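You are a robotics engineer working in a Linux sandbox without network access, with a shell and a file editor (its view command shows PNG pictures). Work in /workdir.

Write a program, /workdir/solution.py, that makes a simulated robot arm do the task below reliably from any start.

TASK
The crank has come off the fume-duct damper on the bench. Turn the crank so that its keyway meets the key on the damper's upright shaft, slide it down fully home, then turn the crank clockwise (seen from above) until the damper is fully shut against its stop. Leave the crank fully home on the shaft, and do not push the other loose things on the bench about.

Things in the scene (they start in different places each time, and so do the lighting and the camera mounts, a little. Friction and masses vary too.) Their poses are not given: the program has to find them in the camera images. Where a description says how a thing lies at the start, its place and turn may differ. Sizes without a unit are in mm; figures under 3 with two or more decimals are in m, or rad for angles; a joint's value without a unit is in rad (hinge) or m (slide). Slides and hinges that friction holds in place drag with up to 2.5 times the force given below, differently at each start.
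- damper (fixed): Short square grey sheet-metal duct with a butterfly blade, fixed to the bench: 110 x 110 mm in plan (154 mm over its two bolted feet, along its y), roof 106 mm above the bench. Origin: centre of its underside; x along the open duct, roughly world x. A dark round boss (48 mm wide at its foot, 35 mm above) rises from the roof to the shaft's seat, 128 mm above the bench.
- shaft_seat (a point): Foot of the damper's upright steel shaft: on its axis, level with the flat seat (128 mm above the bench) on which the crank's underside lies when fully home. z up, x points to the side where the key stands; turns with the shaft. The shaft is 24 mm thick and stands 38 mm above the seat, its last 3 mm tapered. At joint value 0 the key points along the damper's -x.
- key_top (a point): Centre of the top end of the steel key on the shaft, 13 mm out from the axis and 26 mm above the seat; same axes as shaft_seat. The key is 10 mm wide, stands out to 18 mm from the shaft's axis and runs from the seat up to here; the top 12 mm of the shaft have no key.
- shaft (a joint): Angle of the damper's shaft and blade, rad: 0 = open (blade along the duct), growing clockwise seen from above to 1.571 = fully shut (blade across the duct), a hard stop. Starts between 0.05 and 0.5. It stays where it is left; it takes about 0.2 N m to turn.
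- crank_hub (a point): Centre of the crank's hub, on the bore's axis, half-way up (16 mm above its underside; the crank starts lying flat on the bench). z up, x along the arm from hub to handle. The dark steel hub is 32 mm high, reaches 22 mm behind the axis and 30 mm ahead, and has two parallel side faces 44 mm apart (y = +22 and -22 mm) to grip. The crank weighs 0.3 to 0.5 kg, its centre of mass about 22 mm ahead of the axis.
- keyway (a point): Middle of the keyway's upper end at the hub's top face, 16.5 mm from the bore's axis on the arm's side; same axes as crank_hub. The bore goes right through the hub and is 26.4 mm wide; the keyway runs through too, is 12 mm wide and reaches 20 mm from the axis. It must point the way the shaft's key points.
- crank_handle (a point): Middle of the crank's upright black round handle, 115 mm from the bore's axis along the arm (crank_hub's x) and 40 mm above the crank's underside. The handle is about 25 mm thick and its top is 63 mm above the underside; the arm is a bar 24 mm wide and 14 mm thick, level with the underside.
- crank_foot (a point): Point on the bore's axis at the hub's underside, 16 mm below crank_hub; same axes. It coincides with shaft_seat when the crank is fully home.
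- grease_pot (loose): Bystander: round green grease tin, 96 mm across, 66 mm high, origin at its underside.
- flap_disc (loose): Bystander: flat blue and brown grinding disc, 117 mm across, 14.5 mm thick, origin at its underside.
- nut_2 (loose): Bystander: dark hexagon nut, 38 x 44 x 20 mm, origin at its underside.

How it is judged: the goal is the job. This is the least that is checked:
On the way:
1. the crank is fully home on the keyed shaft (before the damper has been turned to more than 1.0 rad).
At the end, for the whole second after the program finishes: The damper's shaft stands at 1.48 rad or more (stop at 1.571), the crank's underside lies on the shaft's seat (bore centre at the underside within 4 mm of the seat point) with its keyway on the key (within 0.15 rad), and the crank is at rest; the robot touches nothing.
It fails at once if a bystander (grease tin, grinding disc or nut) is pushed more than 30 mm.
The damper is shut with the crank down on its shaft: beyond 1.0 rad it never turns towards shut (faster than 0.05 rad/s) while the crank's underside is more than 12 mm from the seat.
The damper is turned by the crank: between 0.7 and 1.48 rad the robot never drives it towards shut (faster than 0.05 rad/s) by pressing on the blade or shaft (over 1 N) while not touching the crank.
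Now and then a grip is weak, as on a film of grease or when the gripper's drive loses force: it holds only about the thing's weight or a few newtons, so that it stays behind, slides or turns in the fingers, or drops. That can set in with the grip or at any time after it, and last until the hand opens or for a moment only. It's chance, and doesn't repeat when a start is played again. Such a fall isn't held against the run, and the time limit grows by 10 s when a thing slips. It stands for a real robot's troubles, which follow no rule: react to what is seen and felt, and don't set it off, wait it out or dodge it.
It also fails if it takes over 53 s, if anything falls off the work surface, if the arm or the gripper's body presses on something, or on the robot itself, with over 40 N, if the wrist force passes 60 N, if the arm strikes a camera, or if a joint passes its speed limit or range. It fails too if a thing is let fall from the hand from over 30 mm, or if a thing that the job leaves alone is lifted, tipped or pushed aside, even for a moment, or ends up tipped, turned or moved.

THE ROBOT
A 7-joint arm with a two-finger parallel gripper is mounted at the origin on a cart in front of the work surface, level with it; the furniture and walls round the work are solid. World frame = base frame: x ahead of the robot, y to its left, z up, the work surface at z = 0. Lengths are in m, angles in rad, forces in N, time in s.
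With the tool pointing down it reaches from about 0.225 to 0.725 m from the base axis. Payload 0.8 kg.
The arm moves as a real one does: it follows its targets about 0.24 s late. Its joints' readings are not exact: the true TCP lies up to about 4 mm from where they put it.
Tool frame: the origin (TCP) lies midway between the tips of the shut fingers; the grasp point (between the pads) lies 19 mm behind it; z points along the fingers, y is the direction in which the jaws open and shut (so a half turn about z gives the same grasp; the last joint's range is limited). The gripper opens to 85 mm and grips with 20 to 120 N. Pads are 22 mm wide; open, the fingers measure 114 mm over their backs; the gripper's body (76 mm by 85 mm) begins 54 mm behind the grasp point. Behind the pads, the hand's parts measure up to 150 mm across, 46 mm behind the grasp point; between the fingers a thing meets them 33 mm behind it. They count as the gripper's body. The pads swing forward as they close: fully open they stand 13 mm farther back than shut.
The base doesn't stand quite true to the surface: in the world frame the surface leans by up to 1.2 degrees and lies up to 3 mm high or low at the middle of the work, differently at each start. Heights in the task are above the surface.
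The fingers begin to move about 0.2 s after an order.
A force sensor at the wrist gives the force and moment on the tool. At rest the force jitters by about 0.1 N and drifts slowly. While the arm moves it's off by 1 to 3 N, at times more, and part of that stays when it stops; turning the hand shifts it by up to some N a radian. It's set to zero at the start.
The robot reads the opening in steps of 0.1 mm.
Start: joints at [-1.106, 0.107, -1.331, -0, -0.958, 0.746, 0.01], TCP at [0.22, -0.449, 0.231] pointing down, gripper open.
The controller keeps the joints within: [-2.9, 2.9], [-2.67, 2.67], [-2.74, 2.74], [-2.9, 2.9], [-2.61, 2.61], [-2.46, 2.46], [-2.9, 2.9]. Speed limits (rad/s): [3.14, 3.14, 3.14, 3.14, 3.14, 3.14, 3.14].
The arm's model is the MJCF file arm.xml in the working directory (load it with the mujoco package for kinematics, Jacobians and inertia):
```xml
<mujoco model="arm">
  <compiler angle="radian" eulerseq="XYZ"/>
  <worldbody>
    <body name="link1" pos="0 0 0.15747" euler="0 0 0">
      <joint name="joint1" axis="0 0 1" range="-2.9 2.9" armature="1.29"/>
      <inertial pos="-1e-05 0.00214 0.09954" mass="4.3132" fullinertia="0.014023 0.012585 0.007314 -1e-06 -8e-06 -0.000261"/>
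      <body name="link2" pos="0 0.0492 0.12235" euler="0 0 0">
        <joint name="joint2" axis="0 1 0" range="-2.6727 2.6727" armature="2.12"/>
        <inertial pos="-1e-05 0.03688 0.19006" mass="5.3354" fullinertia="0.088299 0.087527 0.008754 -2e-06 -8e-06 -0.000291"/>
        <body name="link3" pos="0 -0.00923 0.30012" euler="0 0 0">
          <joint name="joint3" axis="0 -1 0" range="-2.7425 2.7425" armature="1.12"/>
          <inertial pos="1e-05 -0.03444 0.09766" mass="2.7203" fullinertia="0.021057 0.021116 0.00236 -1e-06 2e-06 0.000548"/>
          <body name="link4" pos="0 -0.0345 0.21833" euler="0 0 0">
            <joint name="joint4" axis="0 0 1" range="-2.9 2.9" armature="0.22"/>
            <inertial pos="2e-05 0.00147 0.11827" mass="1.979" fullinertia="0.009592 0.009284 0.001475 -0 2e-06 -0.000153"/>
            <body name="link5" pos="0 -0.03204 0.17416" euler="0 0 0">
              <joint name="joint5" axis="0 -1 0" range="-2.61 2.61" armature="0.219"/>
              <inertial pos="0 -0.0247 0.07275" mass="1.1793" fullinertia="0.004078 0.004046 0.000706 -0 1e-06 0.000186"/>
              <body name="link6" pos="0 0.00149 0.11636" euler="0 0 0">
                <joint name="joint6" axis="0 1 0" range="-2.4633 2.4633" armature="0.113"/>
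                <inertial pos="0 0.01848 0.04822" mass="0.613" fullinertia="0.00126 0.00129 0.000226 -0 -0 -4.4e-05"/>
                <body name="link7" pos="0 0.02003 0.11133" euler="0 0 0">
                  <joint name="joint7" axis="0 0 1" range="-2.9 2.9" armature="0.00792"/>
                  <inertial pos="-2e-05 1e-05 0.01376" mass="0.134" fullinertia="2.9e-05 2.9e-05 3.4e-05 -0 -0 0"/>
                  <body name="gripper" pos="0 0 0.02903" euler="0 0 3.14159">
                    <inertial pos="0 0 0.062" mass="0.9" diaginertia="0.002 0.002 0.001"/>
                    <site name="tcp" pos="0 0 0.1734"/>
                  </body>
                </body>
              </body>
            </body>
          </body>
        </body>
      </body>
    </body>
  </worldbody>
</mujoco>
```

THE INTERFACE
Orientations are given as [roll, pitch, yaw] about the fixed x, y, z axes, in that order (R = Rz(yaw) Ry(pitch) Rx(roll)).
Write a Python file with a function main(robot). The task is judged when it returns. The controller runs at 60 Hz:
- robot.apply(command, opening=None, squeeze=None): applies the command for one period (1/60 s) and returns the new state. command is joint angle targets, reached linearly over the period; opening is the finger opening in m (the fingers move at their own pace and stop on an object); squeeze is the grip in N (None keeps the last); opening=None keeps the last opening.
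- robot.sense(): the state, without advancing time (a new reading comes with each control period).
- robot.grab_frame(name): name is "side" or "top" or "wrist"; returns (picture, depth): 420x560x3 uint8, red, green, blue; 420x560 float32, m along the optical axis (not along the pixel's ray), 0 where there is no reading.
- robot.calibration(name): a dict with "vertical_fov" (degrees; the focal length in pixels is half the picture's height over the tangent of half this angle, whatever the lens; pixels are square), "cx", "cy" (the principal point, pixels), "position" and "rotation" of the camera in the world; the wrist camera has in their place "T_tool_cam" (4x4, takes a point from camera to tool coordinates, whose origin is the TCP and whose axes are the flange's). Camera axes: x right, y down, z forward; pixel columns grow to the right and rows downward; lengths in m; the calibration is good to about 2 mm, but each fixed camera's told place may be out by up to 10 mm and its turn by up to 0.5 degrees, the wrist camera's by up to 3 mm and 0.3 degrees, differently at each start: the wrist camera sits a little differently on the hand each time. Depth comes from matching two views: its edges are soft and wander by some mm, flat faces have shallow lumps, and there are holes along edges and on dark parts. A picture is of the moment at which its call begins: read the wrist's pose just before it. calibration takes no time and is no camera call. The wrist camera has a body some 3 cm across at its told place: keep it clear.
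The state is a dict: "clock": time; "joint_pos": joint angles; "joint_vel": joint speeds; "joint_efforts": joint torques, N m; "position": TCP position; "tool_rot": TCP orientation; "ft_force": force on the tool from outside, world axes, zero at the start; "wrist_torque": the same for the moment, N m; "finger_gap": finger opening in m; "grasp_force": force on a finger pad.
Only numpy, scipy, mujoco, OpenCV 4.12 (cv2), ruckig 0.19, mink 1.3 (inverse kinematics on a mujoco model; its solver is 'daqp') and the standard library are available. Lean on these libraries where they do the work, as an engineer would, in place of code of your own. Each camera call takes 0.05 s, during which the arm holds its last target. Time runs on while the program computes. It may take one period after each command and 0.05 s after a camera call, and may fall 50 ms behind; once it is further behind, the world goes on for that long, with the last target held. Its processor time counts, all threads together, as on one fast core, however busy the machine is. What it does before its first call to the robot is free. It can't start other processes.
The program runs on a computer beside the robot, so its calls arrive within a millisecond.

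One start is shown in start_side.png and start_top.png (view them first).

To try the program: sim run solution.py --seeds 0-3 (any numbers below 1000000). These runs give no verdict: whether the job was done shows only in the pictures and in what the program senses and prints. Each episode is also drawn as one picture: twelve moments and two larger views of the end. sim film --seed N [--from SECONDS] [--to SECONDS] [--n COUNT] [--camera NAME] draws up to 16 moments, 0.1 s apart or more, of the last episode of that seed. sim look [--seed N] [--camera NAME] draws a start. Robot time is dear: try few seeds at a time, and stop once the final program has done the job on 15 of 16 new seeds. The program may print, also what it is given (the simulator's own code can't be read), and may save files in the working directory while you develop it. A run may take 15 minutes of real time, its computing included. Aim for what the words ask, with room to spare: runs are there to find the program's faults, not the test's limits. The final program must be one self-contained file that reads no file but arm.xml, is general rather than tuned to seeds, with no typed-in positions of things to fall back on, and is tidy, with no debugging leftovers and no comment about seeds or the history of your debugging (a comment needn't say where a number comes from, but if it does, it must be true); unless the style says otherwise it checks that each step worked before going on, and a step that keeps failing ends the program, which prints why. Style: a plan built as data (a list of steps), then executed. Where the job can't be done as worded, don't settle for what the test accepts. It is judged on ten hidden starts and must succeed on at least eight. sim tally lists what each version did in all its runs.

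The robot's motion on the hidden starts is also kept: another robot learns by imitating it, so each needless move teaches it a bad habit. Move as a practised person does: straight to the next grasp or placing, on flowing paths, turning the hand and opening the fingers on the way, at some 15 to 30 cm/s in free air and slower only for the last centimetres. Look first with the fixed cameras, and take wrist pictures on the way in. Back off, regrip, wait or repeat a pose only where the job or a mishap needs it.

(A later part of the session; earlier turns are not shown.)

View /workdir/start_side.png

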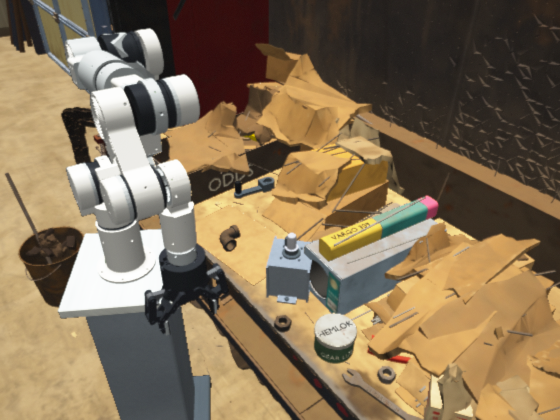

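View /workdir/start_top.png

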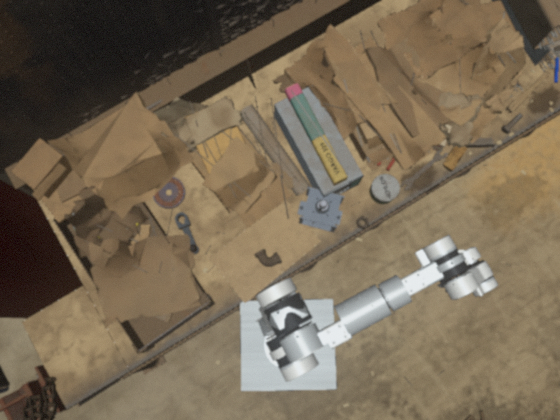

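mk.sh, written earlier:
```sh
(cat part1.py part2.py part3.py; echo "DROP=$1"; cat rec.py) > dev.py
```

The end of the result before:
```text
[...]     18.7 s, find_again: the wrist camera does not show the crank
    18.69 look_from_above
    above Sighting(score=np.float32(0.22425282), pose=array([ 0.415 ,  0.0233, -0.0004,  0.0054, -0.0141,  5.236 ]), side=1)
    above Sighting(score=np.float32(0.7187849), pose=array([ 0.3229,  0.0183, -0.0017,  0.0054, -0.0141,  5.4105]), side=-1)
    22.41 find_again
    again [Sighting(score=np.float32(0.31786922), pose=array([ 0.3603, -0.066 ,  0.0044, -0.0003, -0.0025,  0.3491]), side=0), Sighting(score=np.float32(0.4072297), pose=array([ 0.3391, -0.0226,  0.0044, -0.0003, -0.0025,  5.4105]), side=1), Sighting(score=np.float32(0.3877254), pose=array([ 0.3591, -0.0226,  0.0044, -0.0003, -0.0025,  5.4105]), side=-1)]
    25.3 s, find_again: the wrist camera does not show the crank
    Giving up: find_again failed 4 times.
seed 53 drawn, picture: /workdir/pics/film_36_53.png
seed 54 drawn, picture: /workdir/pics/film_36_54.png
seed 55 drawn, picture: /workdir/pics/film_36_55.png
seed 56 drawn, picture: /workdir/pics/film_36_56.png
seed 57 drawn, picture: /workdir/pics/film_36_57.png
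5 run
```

```bash
cd /workdir; python - <<'E'
import cv2,numpy as np,pickle
ims=[]
for tag,ts in [('9298',[10,15,20]),('8864',[9,12.5,15]),('4182',[9.5,12,18])]:
    d=pickle.load(open('data/run_%s.pkl'%tag,'rb'))
    ims.append(np.hstack([[p for p in d['pics'] if p[0]=='wrist' and p[1]['clock']>t][0][2][0][...,::-1] for t in ts]))
cv2.imwrite('pics/a.png',np.vstack(ims))
E
python show.py 9298 12.2 14.3 5; python show.py 8864 10.8 11.9 5; python show.py 9937 16.9 20.9 8
```

View /workdir/pics/a.png

```text
12.21 [310.28 104.12 137.59] cmd- [ -0.47   0.10 -20.60] yaw 0.174 j7 0.161 e0.000 F [-1.55 -4.97  0.35] M [ 0.03 -0.01  0.01] gap 0.0 0
12.29 [310.01 104.12 129.90] cmd- [ -0.27   0.08 -17.72] yaw 0.174 j7 0.161 e0.000 F [-1.08 -4.26 -0.63] M [ 0.03 -0.02  0.00] gap 0.0 0
12.38 [309.75 104.09 122.85] cmd- [ -0.05   0.11 -14.05] yaw 0.174 j7 0.161 e0.000 F [-0.75 -3.61 -0.77] M [ 0.03 -0.01  0.01] gap 0.0 0
12.46 [309.59 104.09 117.11] cmd- [  0.04   0.10 -12.22] yaw 0.174 j7 0.161 e0.000 F [-1.24 -3.66 -0.21] M [ 0.03 -0.01  0.01] gap 0.0 0
12.54 [309.77 104.18 112.62] cmd- [ -0.21  -0.00 -12.61] yaw 0.174 j7 0.161 e0.000 F [-1.16 -3.57 -0.16] M [ 0.02 -0.01 -0.00] gap 0.0 0
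12.62 [309.95 104.27 108.35] cmd- [ -0.46  -0.10 -13.34] yaw 0.174 j7 0.161 e0.000 F [-0.81 -4.28  0.98] M [ 0.05 -0.01  0.00] gap 0.0 0
12.71 [309.86 104.26 103.71] cmd- [ -0.45  -0.10 -13.70] yaw 0.175 j7 0.161 e0.000 F [-1.42 -3.77  0.59] M [ 0.04 -0.02 -0.00] gap 0.0 0
12.79 [309.72 104.23  98.85] cmd- [ -0.38  -0.08 -13.84] yaw 0.175 j7 0.162 e0.000 F [-1.33 -3.94  0.73] M [ 0.03 -0.02  0.01] gap 0.0 0
12.88 [309.63 104.21  93.92] cmd- [ -0.37  -0.07 -13.91] yaw 0.175 j7 0.162 e0.000 F [-2.04 -2.79  0.92] M [ 0.03 -0.01  0.00] gap 0.0 0
12.96 [309.54 104.19  88.94] cmd- [ -0.35  -0.06 -13.93] yaw 0.175 j7 0.162 e0.000 F [-1.82 -3.81  0.70] M [ 0.04 -0.01  0.00] gap 0.0 0
13.04 [309.47 104.17  83.96] cmd- [ -0.35  -0.06 -13.94] yaw 0.175 j7 0.162 e0.000 F [-1.93 -4.64  1.44] M [ 0.04 -0.01  0.00] gap 0.0 0
13.12 [309.39 104.16  78.97] cmd- [ -0.35  -0.05 -13.95] yaw 0.175 j7 0.162 e0.000 F [-1.64 -4.31  1.46] M [ 0.03 -0.02 -0.00] gap 0.0 0
13.21 [309.32 104.15  73.97] cmd- [ -0.35  -0.05 -13.95] yaw 0.175 j7 0.162 e0.000 F [-1.39 -3.30  0.67] M [ 0.04 -0.02  0.01] gap 0.0 0
13.29 [309.25 104.13  68.98] cmd- [ -0.35  -0.05 -13.96] yaw 0.175 j7 0.162 e0.000 F [-1.88 -3.65  0.61] M [ 0.04 -0.01  0.01] gap 0.0 0
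13.38 [309.18 104.12  63.98] cmd- [ -0.36  -0.04 -13.96] yaw 0.175 j7 0.162 e-0.000 F [-1.59 -3.76  0.08] M [ 0.03 -0.02  0.01] gap 0.0 0
13.46 [309.11 104.11  58.98] cmd- [ -0.36  -0.04 -13.96] yaw 0.175 j7 0.162 e0.000 F [-1.84 -3.53  0.96] M [ 0.04 -0.02  0.00] gap 0.0 0
13.54 [309.04 104.09  53.99] cmd- [ -0.36  -0.04 -13.27] yaw 0.175 j7 0.162 e0.000 F [-1.88 -3.91 -0.03] M [ 0.03 -0.01  0.01] gap 0.0 0
13.62 [308.93 104.06  49.04] cmd- [ -0.28  -0.01 -10.31] yaw 0.175 j7 0.162 e0.000 F [-1.22 -3.87  1.75] M [ 0.01 -0.02 -0.01] gap 0.0 1
13.71 [308.98 105.61  46.49] cmd- [-0.33 -1.55 -7.97] yaw 0.175 j7 0.162 e-0.000 F [-3.79 -1.55 13.36] M [ 0.28  0.52 -0.02] gap -0.0 5
13.79 [309.28 105.88  45.81] cmd- [-0.19 -0.33  0.64] yaw 0.174 j7 0.162 e-0.000 F [-6.09 -2.00 20.30] M [ 0.37  0.90 -0.03] gap -0.0 8
13.88 [309.39 106.10  45.58] cmd- [-0.26 -0.55  3.59] yaw 0.174 j7 0.162 e-0.000 F [-5.90 -2.29 21.87] M [ 0.18  0.93 -0.03] gap -0.0 8
13.96 [309.46 106.34  45.63] cmd- [-0.21 -0.79 11.38] yaw 0.174 j7 0.162 e-0.000 F [-4.51 -2.12 14.57] M [ 0.22  0.65 -0.02] gap -0.0 6
14.04 [309.28 106.41  46.40] cmd- [ 0.15 -0.87 22.40] yaw 0.174 j7 0.162 e0.000 F [-1.77 -1.70  1.38] M [0.37 0.03 0.00] gap -0.0 1
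14.12 [306.92 104.78  50.52] cmd- [ 2.70  0.76 30.62] yaw 0.174 j7 0.162 e0.000 F [-1.17 -4.24 -1.41] M [-0.03  0.03  0.01] gap -0.0 0
14.21 [307.65 105.46  60.06] cmd- [ 2.13  0.07 30.89] yaw 0.175 j7 0.162 e0.000 F [-1.13 -4.19 -0.43] M [ 0.05 -0.02 -0.01] gap 0.0 0
14.29 [309.66 106.10  71.81] cmd- [ 0.19 -0.58 24.64] yaw 0.175 j7 0.162 e0.000 F [-1.10 -3.76 -0.60] M [ 0.04 -0.02  0.01] gap 0.0 0
10.80 [371.63 401.54 210.41] cmd- [ -1.13   3.21 -13.30] yaw 0.696 j7 0.129 e0.003 F [ 5.83  4.14 -0.26] M [ 0.15 -0.15 -0.01] gap 0.0 0
10.88 [371.55 403.04 208.34] cmd- [ -1.10   1.77 -24.15] yaw 0.696 j7 0.130 e0.001 F [4.97 3.28 0.16] M [ 0.13 -0.12 -0.02] gap 0.0 0
10.97 [372.47 404.83 203.29] cmd- [ -2.08   0.06 -34.85] yaw 0.697 j7 0.131 e0.000 F [5.30 3.83 0.08] M [ 0.14 -0.15 -0.02] gap 0.0 0
11.05 [371.89 404.89 192.43] cmd- [ -1.56   0.08 -40.63] yaw 0.697 j7 0.131 e-0.000 F [4.36 4.25 0.30] M [ 0.13 -0.13 -0.02] gap 0.0 0
11.13 [371.20 404.65 178.15] cmd- [ -0.94   0.41 -42.33] yaw 0.697 j7 0.131 e-0.001 F [5.31 4.28 0.42] M [ 0.13 -0.14 -0.02] gap 0.0 0
11.22 [370.89 404.75 162.89] cmd- [ -0.68   0.38 -40.50] yaw 0.697 j7 0.131 e-0.001 F [ 5.13  1.58 -0.08] M [ 0.11 -0.13  0.00] gap 0.0 0
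11.30 [370.60 404.78 147.52] cmd- [ -0.43   0.39 -34.47] yaw 0.697 j7 0.131 e-0.001 F [ 4.90  2.76 -0.00] M [ 0.14 -0.14 -0.02] gap 0.0 0
11.38 [370.20 404.62 133.42] cmd- [ -0.06   0.59 -26.15] yaw 0.697 j7 0.131 e-0.001 F [ 5.27  4.40 -1.12] M [ 0.13 -0.13 -0.02] gap 0.0 0
11.47 [370.13 404.63 128.50] cmd- [ -0.01   0.61 -25.88] yaw 0.697 j7 0.131 e-0.001 F [ 1.52  0.16 21.95] M [-0.50  0.63 -0.00] gap 0.0 12
11.55 [370.18 404.72 128.31] cmd- [-0.04 -0.09  0.91] yaw 0.698 j7 0.131 e0.000 F [-2.51 -3.94 39.01] M [-1.35  1.49  0.02] gap 0.0 19
11.63 [370.16 404.70 128.41] cmd- [ 0.01 -0.12  5.47] yaw 0.698 j7 0.131 e0.000 F [-1.22 -2.78 29.51] M [-1.23  1.16 -0.00] gap 0.0 15
11.72 [370.13 404.65 128.60] cmd- [ 0.13 -0.17 15.06] yaw 0.698 j7 0.131 e0.000 F [ 1.65  0.22 15.57] M [-0.66  0.55 -0.01] gap 0.0 8
11.80 [370.09 404.59 128.83] cmd- [ 0.28 -0.23 27.18] yaw 0.698 j7 0.131 e0.000 F [ 5.11  3.64 -0.14] M [ 0.04 -0.13 -0.01] gap 0.0 0
11.88 [368.43 403.25 132.73] cmd- [ 2.05  1.00 35.06] yaw 0.698 j7 0.131 e0.000 F [ 4.52  3.32 -1.07] M [ 0.10 -0.10 -0.01] gap 0.0 0
16.90 [ 437.43 -160.09  149.30] cmd- [-0.09 -0.01 -7.46] yaw -0.127 j7 -0.208 e0.000 F [ 0.58  3.34 -4.16] M [ 0.10 -0.07  0.02] gap 42.7 84
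17.03 [ 437.41 -160.10  145.02] cmd- [-0.09 -0.01 -7.45] yaw -0.127 j7 -0.208 e0.000 F [ 0.32  3.38 -4.53] M [ 0.11 -0.05  0.02] gap 42.7 84
17.17 [ 437.39 -160.13  140.76] cmd- [-0.09 -0.01 -7.45] yaw -0.127 j7 -0.208 e0.000 F [ 0.33  3.05 -3.90] M [ 0.10 -0.06  0.01] gap 42.7 84
17.30 [ 437.36 -160.14  136.49] cmd- [-0.08 -0.01 -5.52] yaw -0.127 j7 -0.208 e0.000 F [ 0.41  3.51 -4.49] M [ 0.10 -0.05  0.02] gap 42.7 84
17.43 [ 438.02 -160.46  135.18] cmd- [-0.73  0.32 -4.21] yaw -0.127 j7 -0.208 e-0.000 F [-1.14  4.18  4.69] M [0.14 0.28 0.00] gap 42.7 85
17.62 [ 438.16 -160.53  135.16] cmd- [-0.92  0.61  0.03] yaw -0.127 j7 -0.208 e0.018 F [-1.83  4.50  7.33] M [0.17 0.39 0.01] gap 42.7 85
17.75 [ 438.24 -160.54  135.16] cmd- [-0.89  1.48  0.03] yaw -0.135 j7 -0.199 e0.081 F [-1.03  4.74  6.82] M [0.15 0.29 0.06] gap 42.7 85
17.88 [ 438.16 -160.36  135.17] cmd- [-0.29  2.69  0.01] yaw -0.178 j7 -0.157 e0.162 F [-0.06  3.85  6.14] M [0.18 0.22 0.05] gap 42.7 85
18.02 [ 438.07 -159.78  135.16] cmd- [0.56 3.56 0.01] yaw -0.260 j7 -0.072 e0.215 F [-1.46  2.98  5.93] M [0.02 0.36 0.15] gap 42.7 85
18.15 [ 437.56 -159.12  135.13] cmd- [1.83 4.12 0.03] yaw -0.366 j7 0.036 e0.243 F [-2.78  1.70  6.03] M [-0.32  0.54  0.52] gap 42.7 85
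18.28 [ 437.94 -157.86  135.12] cmd- [2.29 3.86 0.03] yaw -0.493 j7 0.165 e0.249 F [-2.35  1.08  5.34] M [-0.33  0.54  0.51] gap 42.7 85
18.42 [ 438.49 -156.63  135.11] cmd- [2.74 3.45 0.03] yaw -0.624 j7 0.299 e0.251 F [-1.66 -0.04  2.99] M [-0.35  0.50  0.51] gap 42.7 85
18.55 [ 439.18 -155.46  135.09] cmd- [3.20 2.92 0.04] yaw -0.757 j7 0.435 e0.251 F [-1.06 -0.12  3.79] M [-0.31  0.49  0.50] gap 42.7 85
18.68 [ 440.04 -154.39  135.06] cmd- [3.59 2.33 0.06] yaw -0.890 j7 0.570 e0.251 F [-2.85 -0.93  4.75] M [-0.23  0.44  0.50] gap 42.7 85
18.82 [ 441.04 -153.44  135.04] cmd- [3.99 1.72 0.07] yaw -1.023 j7 0.705 e0.251 F [-2.86  0.10  4.28] M [-0.12  0.39  0.50] gap 42.7 85
18.95 [ 442.17 -152.64  135.02] cmd- [4.29 1.08 0.08] yaw -1.156 j7 0.840 e0.247 F [-4.26  0.74  4.31] M [-0.00  0.40  0.49] gap 42.7 85
19.08 [ 443.36 -152.00  135.00] cmd- [4.03 0.46 0.09] yaw -1.286 j7 0.972 e0.202 F [-2.99  0.01  4.20] M [0.10 0.36 0.47] gap 42.7 85
19.22 [ 444.43 -151.60  134.99] cmd- [3.46 0.05 0.10] yaw -1.395 j7 1.082 e0.142 F [-3.15  0.83  4.47] M [0.17 0.36 0.45] gap 42.7 85
19.35 [ 445.20 -151.38  134.98] cmd- [ 2.99 -0.18  0.11] yaw -1.471 j7 1.160 e0.099 F [-4.64  0.88  4.26] M [0.18 0.37 0.43] gap 42.7 85
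19.48 [ 445.73 -151.27  134.98] cmd- [ 2.75 -0.31  0.11] yaw -1.523 j7 1.211 e0.080 F [-3.91  1.19  4.16] M [0.19 0.34 0.43] gap 42.7 85
19.62 [ 446.17 -151.21  134.98] cmd- [ 2.61 -0.41  0.10] yaw -1.565 j7 1.254 e0.071 F [-4.59  1.15  4.55] M [0.20 0.41 0.42] gap 42.7 85
19.75 [ 446.42 -151.11  134.98] cmd- [ 2.57 -0.54  0.10] yaw -1.596 j7 1.286 e0.073 F [-6.46  1.20  5.48] M [0.22 0.64 0.76] gap 42.7 85
19.88 [ 446.49 -150.93  134.99] cmd- [ 2.37 -0.72  0.09] yaw -1.613 j7 1.304 e-0.009 F [-6.67  0.92  6.26] M [0.17 0.69 1.40] gap 42.7 85
20.02 [ 446.51 -150.89  134.99] cmd- [ 1.29 -0.66  0.10] yaw -1.614 j7 1.304 e-0.064 F [-6.98  1.21  5.85] M [0.17 0.71 1.09] gap 42.7 85
20.15 [ 446.39 -150.83  134.98] cmd- [ 0.73 -0.64  0.10] yaw -1.592 j7 1.282 e-0.065 F [-6.42  1.48  5.95] M [0.23 0.75 0.23] gap 42.7 85
20.28 [ 446.32 -151.18  135.01] cmd- [ 0.80 -0.29  0.07] yaw -1.560 j7 1.250 e-0.033 F [-5.78  0.19  4.54] M [ 0.10  0.80 -0.01] gap 42.7 85
20.42 [ 449.53 -151.80  133.89] cmd- [-2.41  0.33  1.19] yaw -1.541 j7 1.231 e-0.014 F [ 0.29 -1.97 -0.50] M [-0.02 -0.05 -0.02] gap 50.9 0
20.55 [ 450.24 -152.28  135.07] cmd- [-3.11  0.81  1.38] yaw -1.533 j7 1.222 e-0.006 F [-0.66 -0.90  0.14] M [-0.02 -0.01 -0.02] gap 63.9 0
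20.68 [ 448.44 -151.75  135.33] cmd- [-1.26  0.33 12.03] yaw -1.530 j7 1.219 e-0.003 F [-1.17 -0.98 -0.19] M [-0.01  0.03 -0.02] gap 64.0 0
20.82 [ 445.45 -150.70  139.06] cmd- [ 1.84 -0.61 30.40] yaw -1.528 j7 1.218 e-0.001 F [-0.64 -0.55 -1.29] M [-0.00  0.06 -0.02] gap 64.0 0
```

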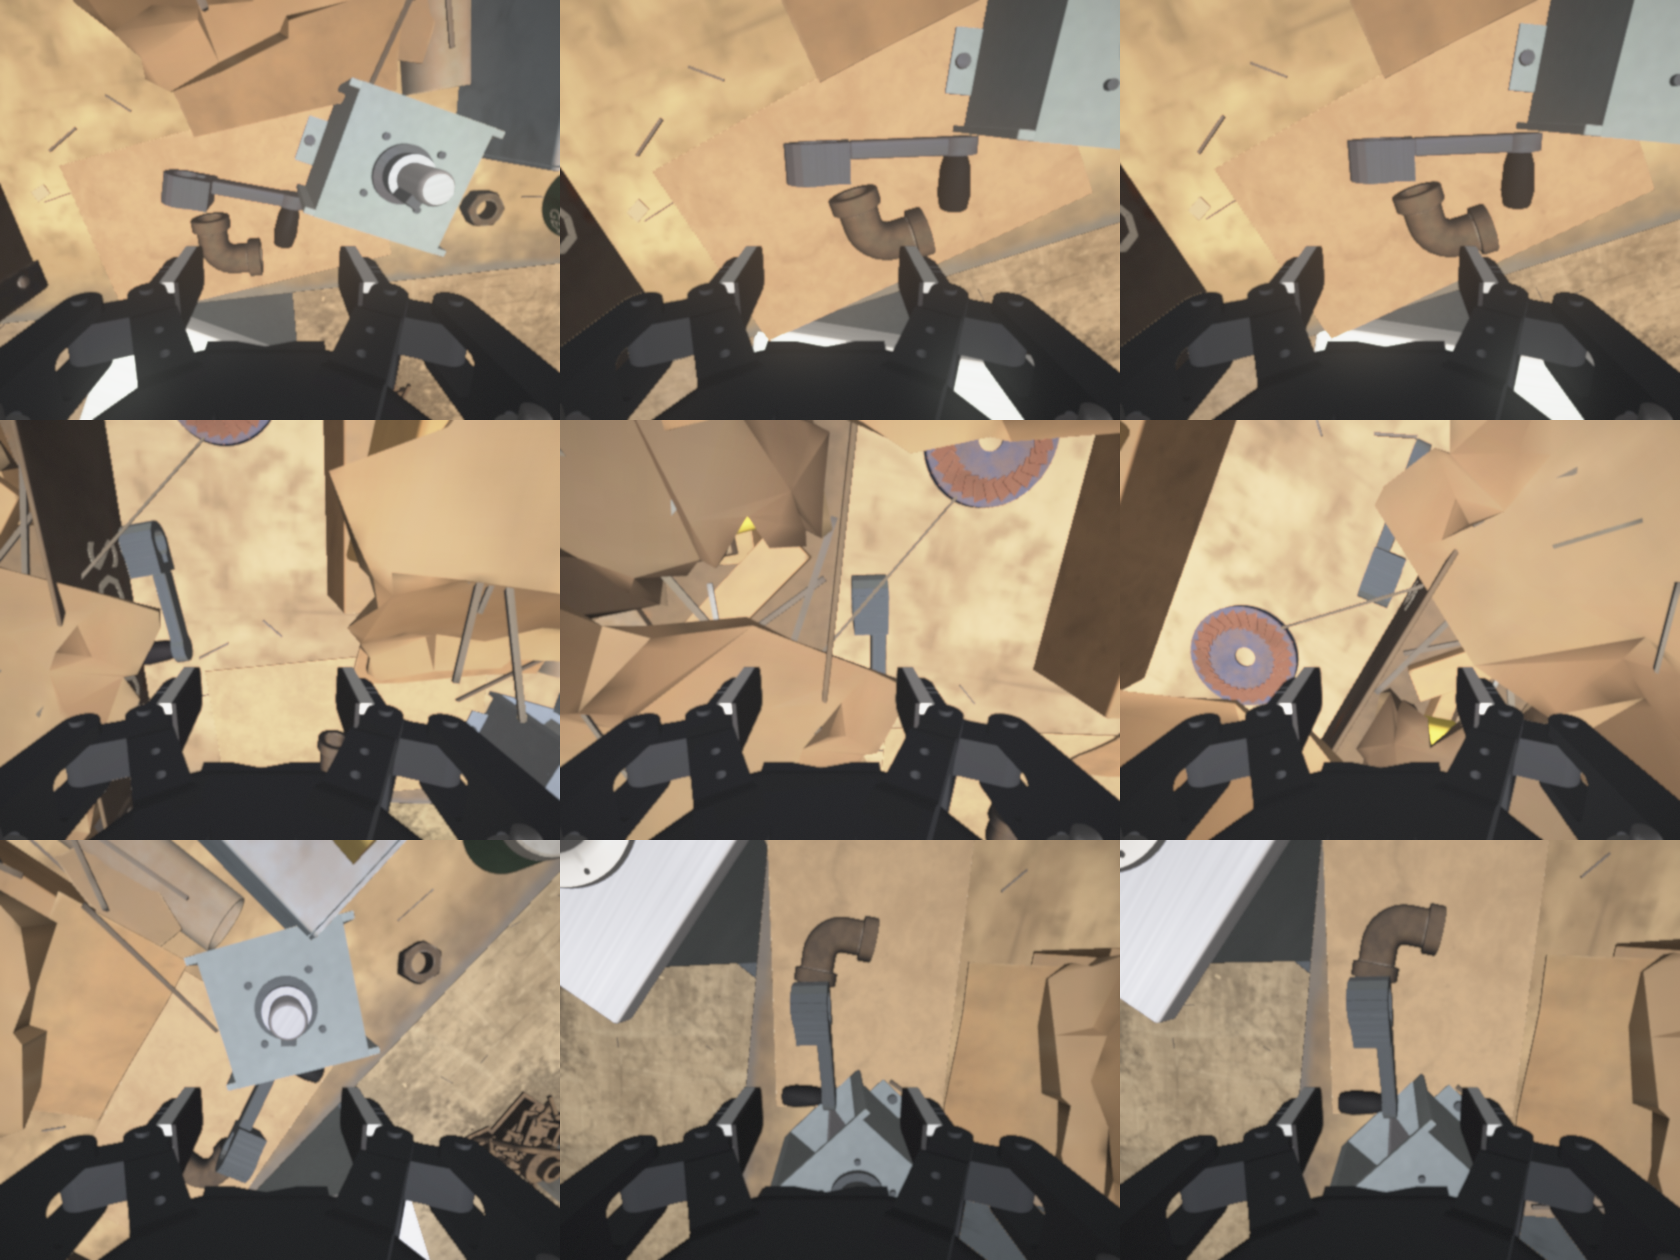

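```bash
cd /workdir; python - <<'E'
s=open('part3.py').read()
def sub(a,b,new):
    global s
    i=s.index(a); j=s.index(b,i); s=s[:i]+new+s[j:]
sub('    def tip_upright','    def put_back','''    def tip_upright(self):
        """Roll a toppled crank on to its underside, with shut fingertips pressed on the hub's upper flat."""
        arm, side = self.arm, self.handle_side
        arm.opening = 0.0
        touch = min((reachable(offset(self.crank, 0.016, side * 0.007, 2 * HUB_HALF, turn))
                     for turn in np.arange(4) * np.pi / 2),
                    key=lambda pose: (self.clutter.under(pose, KNUCKLES) > pose[2] + 0.04).mean()
                    + 0.02 * abs(pose[5] - arm.goal[5]))
        self.travel(offset(touch, z=0.12), FINGERS)
        arm.run(early=0.1)
        arm.move(offset(touch, z=0.05), speed=0.15, ramp=0.3)
        arm.run(early=0.2)
        arm.tare()
        arm.move(offset(touch, z=-0.01), speed=0.04, ramp=0.2)
        arm.run(lambda: arm.force[2] > 4)
        arm.halt(2)
        print('touch', arm.pose - touch)  #DEV
        if abs(arm.pose[2] - touch[2]) < 0.008:
            arm.move(arm.goal + offset(self.crank, y=-side * 0.05) - self.crank, speed=0.04, ramp=0.2)
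            while arm.remaining and np.linalg.norm(arm.force) < 25:
                arm.press(7.0)
                arm.tick()
            arm.brake()
        arm.move(offset(arm.goal, z=0.05), speed=0.15, ramp=0.3)
        arm.run(early=0.2)
        arm.opening = OPEN

''')
s=s.replace("arm.base[2] += np.clip(0.002 * (arm.force[2] - 6), -0.01, 0.01) * PERIOD","arm.press(6.0)")
s=s.replace('''            arm.base = self.about_shaft(arm.base, -rate * PERIOD)
''','''            arm.base = self.about_shaft(arm.base, -rate * PERIOD)
            arm.press(5.0, give=0.0004)
''')
s=s.replace('''(0.65 if seen.side else 0.4)''','(0.6 if seen.side else 0.4)')
s=s.replace('''        if self.handle_side:
''','''        if self.handle_side:
            self.crank = find_crank(picture, self.crank, (0.012, 0.012), 0.002, np.radians(np.arange(-9, 10, 3)),
                                    0.008, LIES[self.handle_side]).pose
''')
open('part3.py','w').write(s)
s=open('part2.py').read()
s=s.replace('''    def _give_way(self)''','''    def press(self, newtons, give=0.001):
        """For one period, move up or down to keep a force from below; `give` is in m/s per N."""
        self.base[2] += give * np.clip(self.force[2] - newtons, -5, 15) * PERIOD

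    def _give_way(self)''')
open('part2.py','w').write(s)
E
sh mk.sh True; sim run dev.py --seeds 53,54,58,59 | grep -v -e inhand -e refine -e onshaft -e 'by arm' -e held -e crowding | sed 's/Sighting(score=np.float32//g; s/pose=array//g'
```

```text
seed 53: ran (32.87 s, 0.59 s of it while the program computed)
  peaks (forces smoothed over 0.04 s; joint_speed as a share of its limit): {'wrist_N': 27.62, 'joint_speed': 0.61}
  printed:
    DROP 2.2583241422278206
    TAG 9298
    0.00 survey
    above (0.9454847), ([ 0.34  ,  0.29  , -0.0005, -0.0018, -0.0003,  0.    ]), side=0)
    0.02 approach
    crank [ 0.344   0.2959  0.0027 -0.0124  0.0158  0.0279] 1.0341234
    3.08 descend
    tight True -0.015
    crank [ 0.3431  0.2962  0.002  -0.0185  0.0182  0.0284] 1.0179683
    5.71 grip
    grip 0.043616 82.47709561837837
    6.26 carry
    8.9 s, carry: the crank slipped out of the fingers
    8.89 let_go
    9.43 find_again
    again [(0.96676165), ([ 0.3429,  0.1235,  0.006 , -0.002 ,  0.0149,  4.7124]), side=0), (0.45471936), ([ 0.5276, -0.1195,  0.0037, -0.002 ,  0.0149,  0.5236]), side=1), (0.44430968), ([ 0.5079, -0.0996,  0.004 , -0.002 ,  0.0149,  0.3491]), side=-1)]
    10.44 approach
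    crank [ 0.34    0.1237  0.0072 -0.0112  0.014   4.7435] 0.99656916
    11.59 descend
    tight True 0.0
    crank [ 0.3385  0.1238  0.0071 -0.0161  0.0164  4.7341] 1.0222503
    13.9 s, descend: the hand met something on its way down
    13.88 let_go
    13.88 find_again
    again [(0.9590635), ([ 0.3412,  0.1243,  0.0068, -0.0169,  0.0163,  4.7124]), side=0), (0.26590157), ([ 0.3299,  0.1796,  0.006 , -0.0169,  0.0163,  4.5379]), side=1), (0.31035486), ([ 0.3332,  0.1803,  0.0059, -0.0169,  0.0163,  4.7124]), side=-1)]
    15.04 approach
    crank [ 0.3384  0.1237  0.0069 -0.0161  0.0161  4.7307] 1.0430074
    15.93 descend
    tight False -0.015
    crank [ 0.3382  0.1234  0.0069 -0.0171  0.0164  4.7454] 0.9831198
    17.55 grip
    grip 0.061944 76.19964157849608
    18.0 s, grip: the fingers closed to 62 mm, not on the hub's flats
    18.00 let_go
    18.00 find_again
    again [(0.93794274), ([ 0.3417,  0.1266,  0.0068, -0.0169,  0.0163,  4.7124]), side=0), (0.29711905), ([ 0.3584,  0.1819,  0.0056, -0.0169,  0.0163,  4.5379]), side=1), (0.30287635), ([ 0.3337,  0.1866,  0.006 , -0.0169,  0.0163,  4.7124]), side=-1)]
    19.28 approach
    crank [ 0.3419  0.1289  0.007  -0.0166  0.0159  4.7371] 1.0257716
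    20.19 descend
    tight False -0.015
    crank [ 0.3418  0.1286  0.0067 -0.0179  0.0163  4.7371] 1.0012746
    21.82 grip
    grip 0.043616 83.29014499671757
    22.39 carry
    24.51 line_up
    shaft [ 0.4417 -0.0408  0.0049 -0.0002  0.0127  0.1047] [ 0.444  -0.0425  0.1311 -0.0002  0.0127  0.1047] 1.0
    key 0.08645343159845101 0.85 2.922046085188244 [0.0101 0.0188 0.224 ]
    25.64 slide_home
    pressed -0.0005970081178712922 -0.0007675807049449257 [-2.0792  0.4379  9.1228] [-0.0664  0.3334 -0.0113]
    27.48 turn
    stop 0.1794338040525849 [-0.0153  0.4712  1.0216] [1.3331 3.3281 3.0754]
    30.12 let_go
    30.41 withdraw
    crank -0.4 mm from the seat, +0.059 rad from the shut heading
    Done: the damper is shut and the crank is home.
seed 54: ran (24.17 s, 0.65 s of it while the program computed)
  peaks (forces smoothed over 0.04 s; joint_speed as a share of its limit): {'wrist_N': 43.48, 'joint_speed': 0.28}
  printed:
    DROP 0.9496214471575285
    TAG 8864
    0.00 survey
    above (0.7072277), ([0.4483, 0.3471, 0.0148, 0.0026, 0.001 , 3.8397]), side=0)
    0.02 approach
    crank [0.4477 0.3654 0.002  0.0105 0.0068 3.8922] 0.98137015
    3.33 descend
    tight True 0.0
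    crank [0.4464 0.3656 0.0009 0.0213 0.0109 3.8803] 1.0049821
    5.99 grip
    grip 0.042688000000000004 87.5521421211306
    6.41 carry
    7.7 s, carry: the crank slipped out of the fingers
    7.74 let_go
    8.28 find_again
    again [(0.9475327), ([0.4476, 0.3987, 0.0035, 0.0105, 0.0079, 4.0143]), side=0), (0.31687328), ([0.3852, 0.3522, 0.0035, 0.0105, 0.0079, 0.6981]), side=1), (0.36944455), ([0.4716, 0.3221, 0.0025, 0.0105, 0.0079, 2.2689]), side=-1)]
    9.29 approach
    crank [0.4465 0.3999 0.0021 0.0179 0.0112 3.9673] 0.89051765
    10.22 descend
    tight True 0.0
    crank [0.4455 0.3996 0.0013 0.0224 0.0134 3.9482] 0.93087757
    11.9 s, descend: the hand met something on its way down
    11.89 let_go
    11.89 find_again
    again [(0.8727741), ([0.443 , 0.3991, 0.0028, 0.0242, 0.0128, 4.0143]), side=0), (0.23335126), ([0.4679, 0.3415, 0.0011, 0.0242, 0.0128, 2.0944]), side=1), (0.2589444), ([0.4692, 0.3406, 0.001 , 0.0242, 0.0128, 2.4435]), side=-1)]
    12.91 approach
    crank [0.4455 0.3993 0.0013 0.0255 0.0115 3.9443] 0.89738363
    13.80 descend
    tight True 0.015
    crank [0.4456 0.3992 0.0014 0.0271 0.0096 3.9355] 0.92320573
    15.5 s, descend: the hand met something on its way down
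    15.52 let_go
    15.52 find_again
    again [(0.8150027), ([0.4419, 0.3994, 0.0029, 0.0236, 0.0128, 4.0143]), side=0), (0.23363973), ([0.4096, 0.3268, 0.0016, 0.0236, 0.0128, 0.8727]), side=1), (0.26068333), ([0.4739, 0.3268, 0.0007, 0.0236, 0.0128, 2.2689]), side=-1)]
    16.53 approach
    crank [0.4455 0.3993 0.0014 0.0263 0.0103 3.9274] 0.915679
    17.45 descend
    tight True 0.015
    crank [0.4456 0.3992 0.0013 0.0261 0.0098 3.931 ] 0.90238327
    19.2 s, descend: the hand met something on its way down
    19.18 let_go
    19.18 find_again
    again [(0.83007455), ([0.4416, 0.3995, 0.0028, 0.0231, 0.0127, 4.0143]), side=0), (0.23300199), ([0.4133, 0.3309, 0.0016, 0.0231, 0.0127, 0.8727]), side=1), (0.2442988), ([0.4736, 0.3229, 0.0006, 0.0231, 0.0127, 2.2689]), side=-1)]
    20.22 approach
    crank [0.4456 0.3992 0.0014 0.0266 0.0106 3.9308] 0.9338795
    21.13 descend
    tight True 0.015
    crank [0.4457 0.3992 0.0013 0.0261 0.0098 3.931 ] 0.8933986
    22.9 s, descend: the hand met something on its way down
    Giving up: descend failed 4 times.
seed 58: ran (24.3 s, 0.35 s of it while the program computed)
  peaks (forces smoothed over 0.04 s; joint_speed as a share of its limit): {'wrist_N': 10.22, 'joint_speed': 0.43}
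  printed:
    DROP 2.138783200385683
    TAG 1898
    0.00 survey
    above (0.7673287), ([ 0.3667,  0.3171, -0.0062,  0.0127,  0.0014,  5.5851]), side=0)
    0.02 approach
    crank [0.3666 0.3271 0.0014 0.008  0.0123 5.5621] 0.89538586
    3.20 descend
    tight True 0.0
    crank [0.3655 0.3297 0.0028 0.014  0.0146 5.5488] 0.7735952
    5.83 grip
    grip 0.042572 83.8542939350009
    6.25 carry
    8.8 s, carry: the crank slipped out of the fingers
    8.77 let_go
    9.30 find_again
    again [(0.81898856), ([ 0.4153,  0.0972, -0.001 ,  0.015 ,  0.0241,  4.0143]), side=0), (0.2863729), ([0.3369, 0.123 , 0.0013, 0.015 , 0.0241, 5.5851]), side=1), (0.2917576), ([0.3489, 0.131 , 0.0011, 0.015 , 0.0241, 5.5851]), side=-1)]
    10.32 approach
    crank [ 0.4157  0.0991 -0.0008  0.0124  0.0181  4.0105] 0.88437593
    11.39 descend
    tight True 0.0
    crank [ 0.4129  0.0974  0.0008 -0.0005  0.0147  4.0162] 0.9050476
    13.99 grip
    grip 0.042688000000000004 86.6523055115249
    14.41 carry
    16.19 line_up
    shaft [ 0.4379 -0.0303 -0.0034  0.0159  0.0178 -0.1047] [ 0.4389 -0.0339  0.1245  0.0159  0.0178 -0.1047] 1.0
    key -0.18051337355461983 0.8 2.5270792800351733 [0.0161 0.0195 0.2288]
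    17.32 slide_home
    pressed 9.666392472396784e-05 -9.847777431847005e-05 [-1.2961 -0.8549  9.934 ] [-0.017   0.4012 -0.0031]
    19.11 turn
    stop 0.1561236138607116 [-0.228   0.071   1.1097] [-10.2464  -3.8259   3.7888]
    21.56 let_go
    21.84 withdraw
    crank -0.4 mm from the seat, +0.042 rad from the shut heading
    Done: the damper is shut and the crank is home.
seed 59: ran (27.72 s, 0.68 s of it while the program computed)
  peaks (forces smoothed over 0.04 s; joint_speed as a share of its limit): {'wrist_N': 10.52, 'joint_speed': 0.36}
  printed:
    DROP 2.7172195347963224
    TAG 7477
    0.00 survey
    above (0.9664245), ([ 0.4283,  0.3471,  0.0042, -0.0142, -0.0034,  3.8397]), side=0)
    0.02 approach
    crank [ 0.4403  0.3621 -0.0035 -0.0154  0.0031  3.8025] 0.97640973
    3.35 descend
    tight True 0.0
    crank [ 0.4399  0.3623 -0.0044 -0.0029  0.0054  3.7912] 1.003405
    6.00 grip
    grip 0.042688000000000004 83.90545239206403
    6.42 carry
    8.67 line_up
    shaft [ 0.4417 -0.0379  0.0031 -0.0093  0.0016 -0.1047] [ 0.4433 -0.0381  0.1307 -0.0093  0.0016 -0.1047] 0.975
    key -0.07543188451737202 0.875 2.952160769072422 [0.0206 0.0352 0.2307]
    9.5 s, line_up: the crank slipped out of the fingers
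    9.52 let_go
    10.05 find_again
    again [(0.3027219), ([ 0.3569,  0.0657,  0.0024, -0.0081, -0.0026,  1.5708]), side=0), (0.23494631), ([ 0.3518,  0.0687,  0.0023, -0.0081, -0.0026,  1.2217]), side=1), (0.20363766), ([ 0.3576,  0.0664,  0.0024, -0.0081, -0.0026,  1.7453]), side=-1)]
    11.1 s, find_again: the wrist camera does not show the crank
    11.07 look_from_above
    above (0.8317919), ([ 0.3537,  0.1692,  0.0065, -0.0142, -0.0034,  4.5379]), side=0)
    11.26 find_again
    again [(0.9651851), ([ 0.3591,  0.1812,  0.001 , -0.0257,  0.0005,  4.5379]), side=0), (0.27251938), ([ 0.2892,  0.1647,  0.0015, -0.0257,  0.0005,  6.1087]), side=1), (0.28817406), ([ 0.3664,  0.114 ,  0.0028, -0.0257,  0.0005,  1.5708]), side=-1)]
    13.23 approach
    crank [ 0.3623  0.1834  0.0009 -0.0256  0.0004  4.5211] 1.0192084
    14.13 descend
    tight True 0.0
    crank [ 0.3609  0.1817  0.0024 -0.028   0.001   4.5272] 1.0324309
    16.87 grip
    grip 0.042688000000000004 83.85699676000513
    17.30 carry
    19.30 line_up
    shaft [ 0.4433 -0.0363  0.0035 -0.0091  0.0012 -0.0754] [ 0.4433 -0.0382  0.1309 -0.0091  0.0012 -0.0754] 1.0
    key -0.0771444109759086 0.9 2.942448242613885 [0.0121 0.0274 0.2262]
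    20.42 slide_home
    pressed 4.4601826707527104e-05 -0.00014513176117572635 [-2.1341  0.1863 10.1831] [-0.0047  0.4439  0.0003]
    22.22 turn
    stop 0.164994986357887 [-0.2874  0.3023  1.0136] [ 2.3607 -4.4685  4.7603]
    24.98 let_go
    25.27 withdraw
    crank -0.1 mm from the seat, +0.036 rad from the shut heading
    Done: the damper is shut and the crank is home.
seed 53 drawn, picture: /workdir/pics/film_40_53.png
seed 54 drawn, picture: /workdir/pics/film_40_54.png
seed 58 drawn, picture: /workdir/pics/film_40_58.png
seed 59 drawn, picture: /workdir/pics/film_40_59.png
4 run
```

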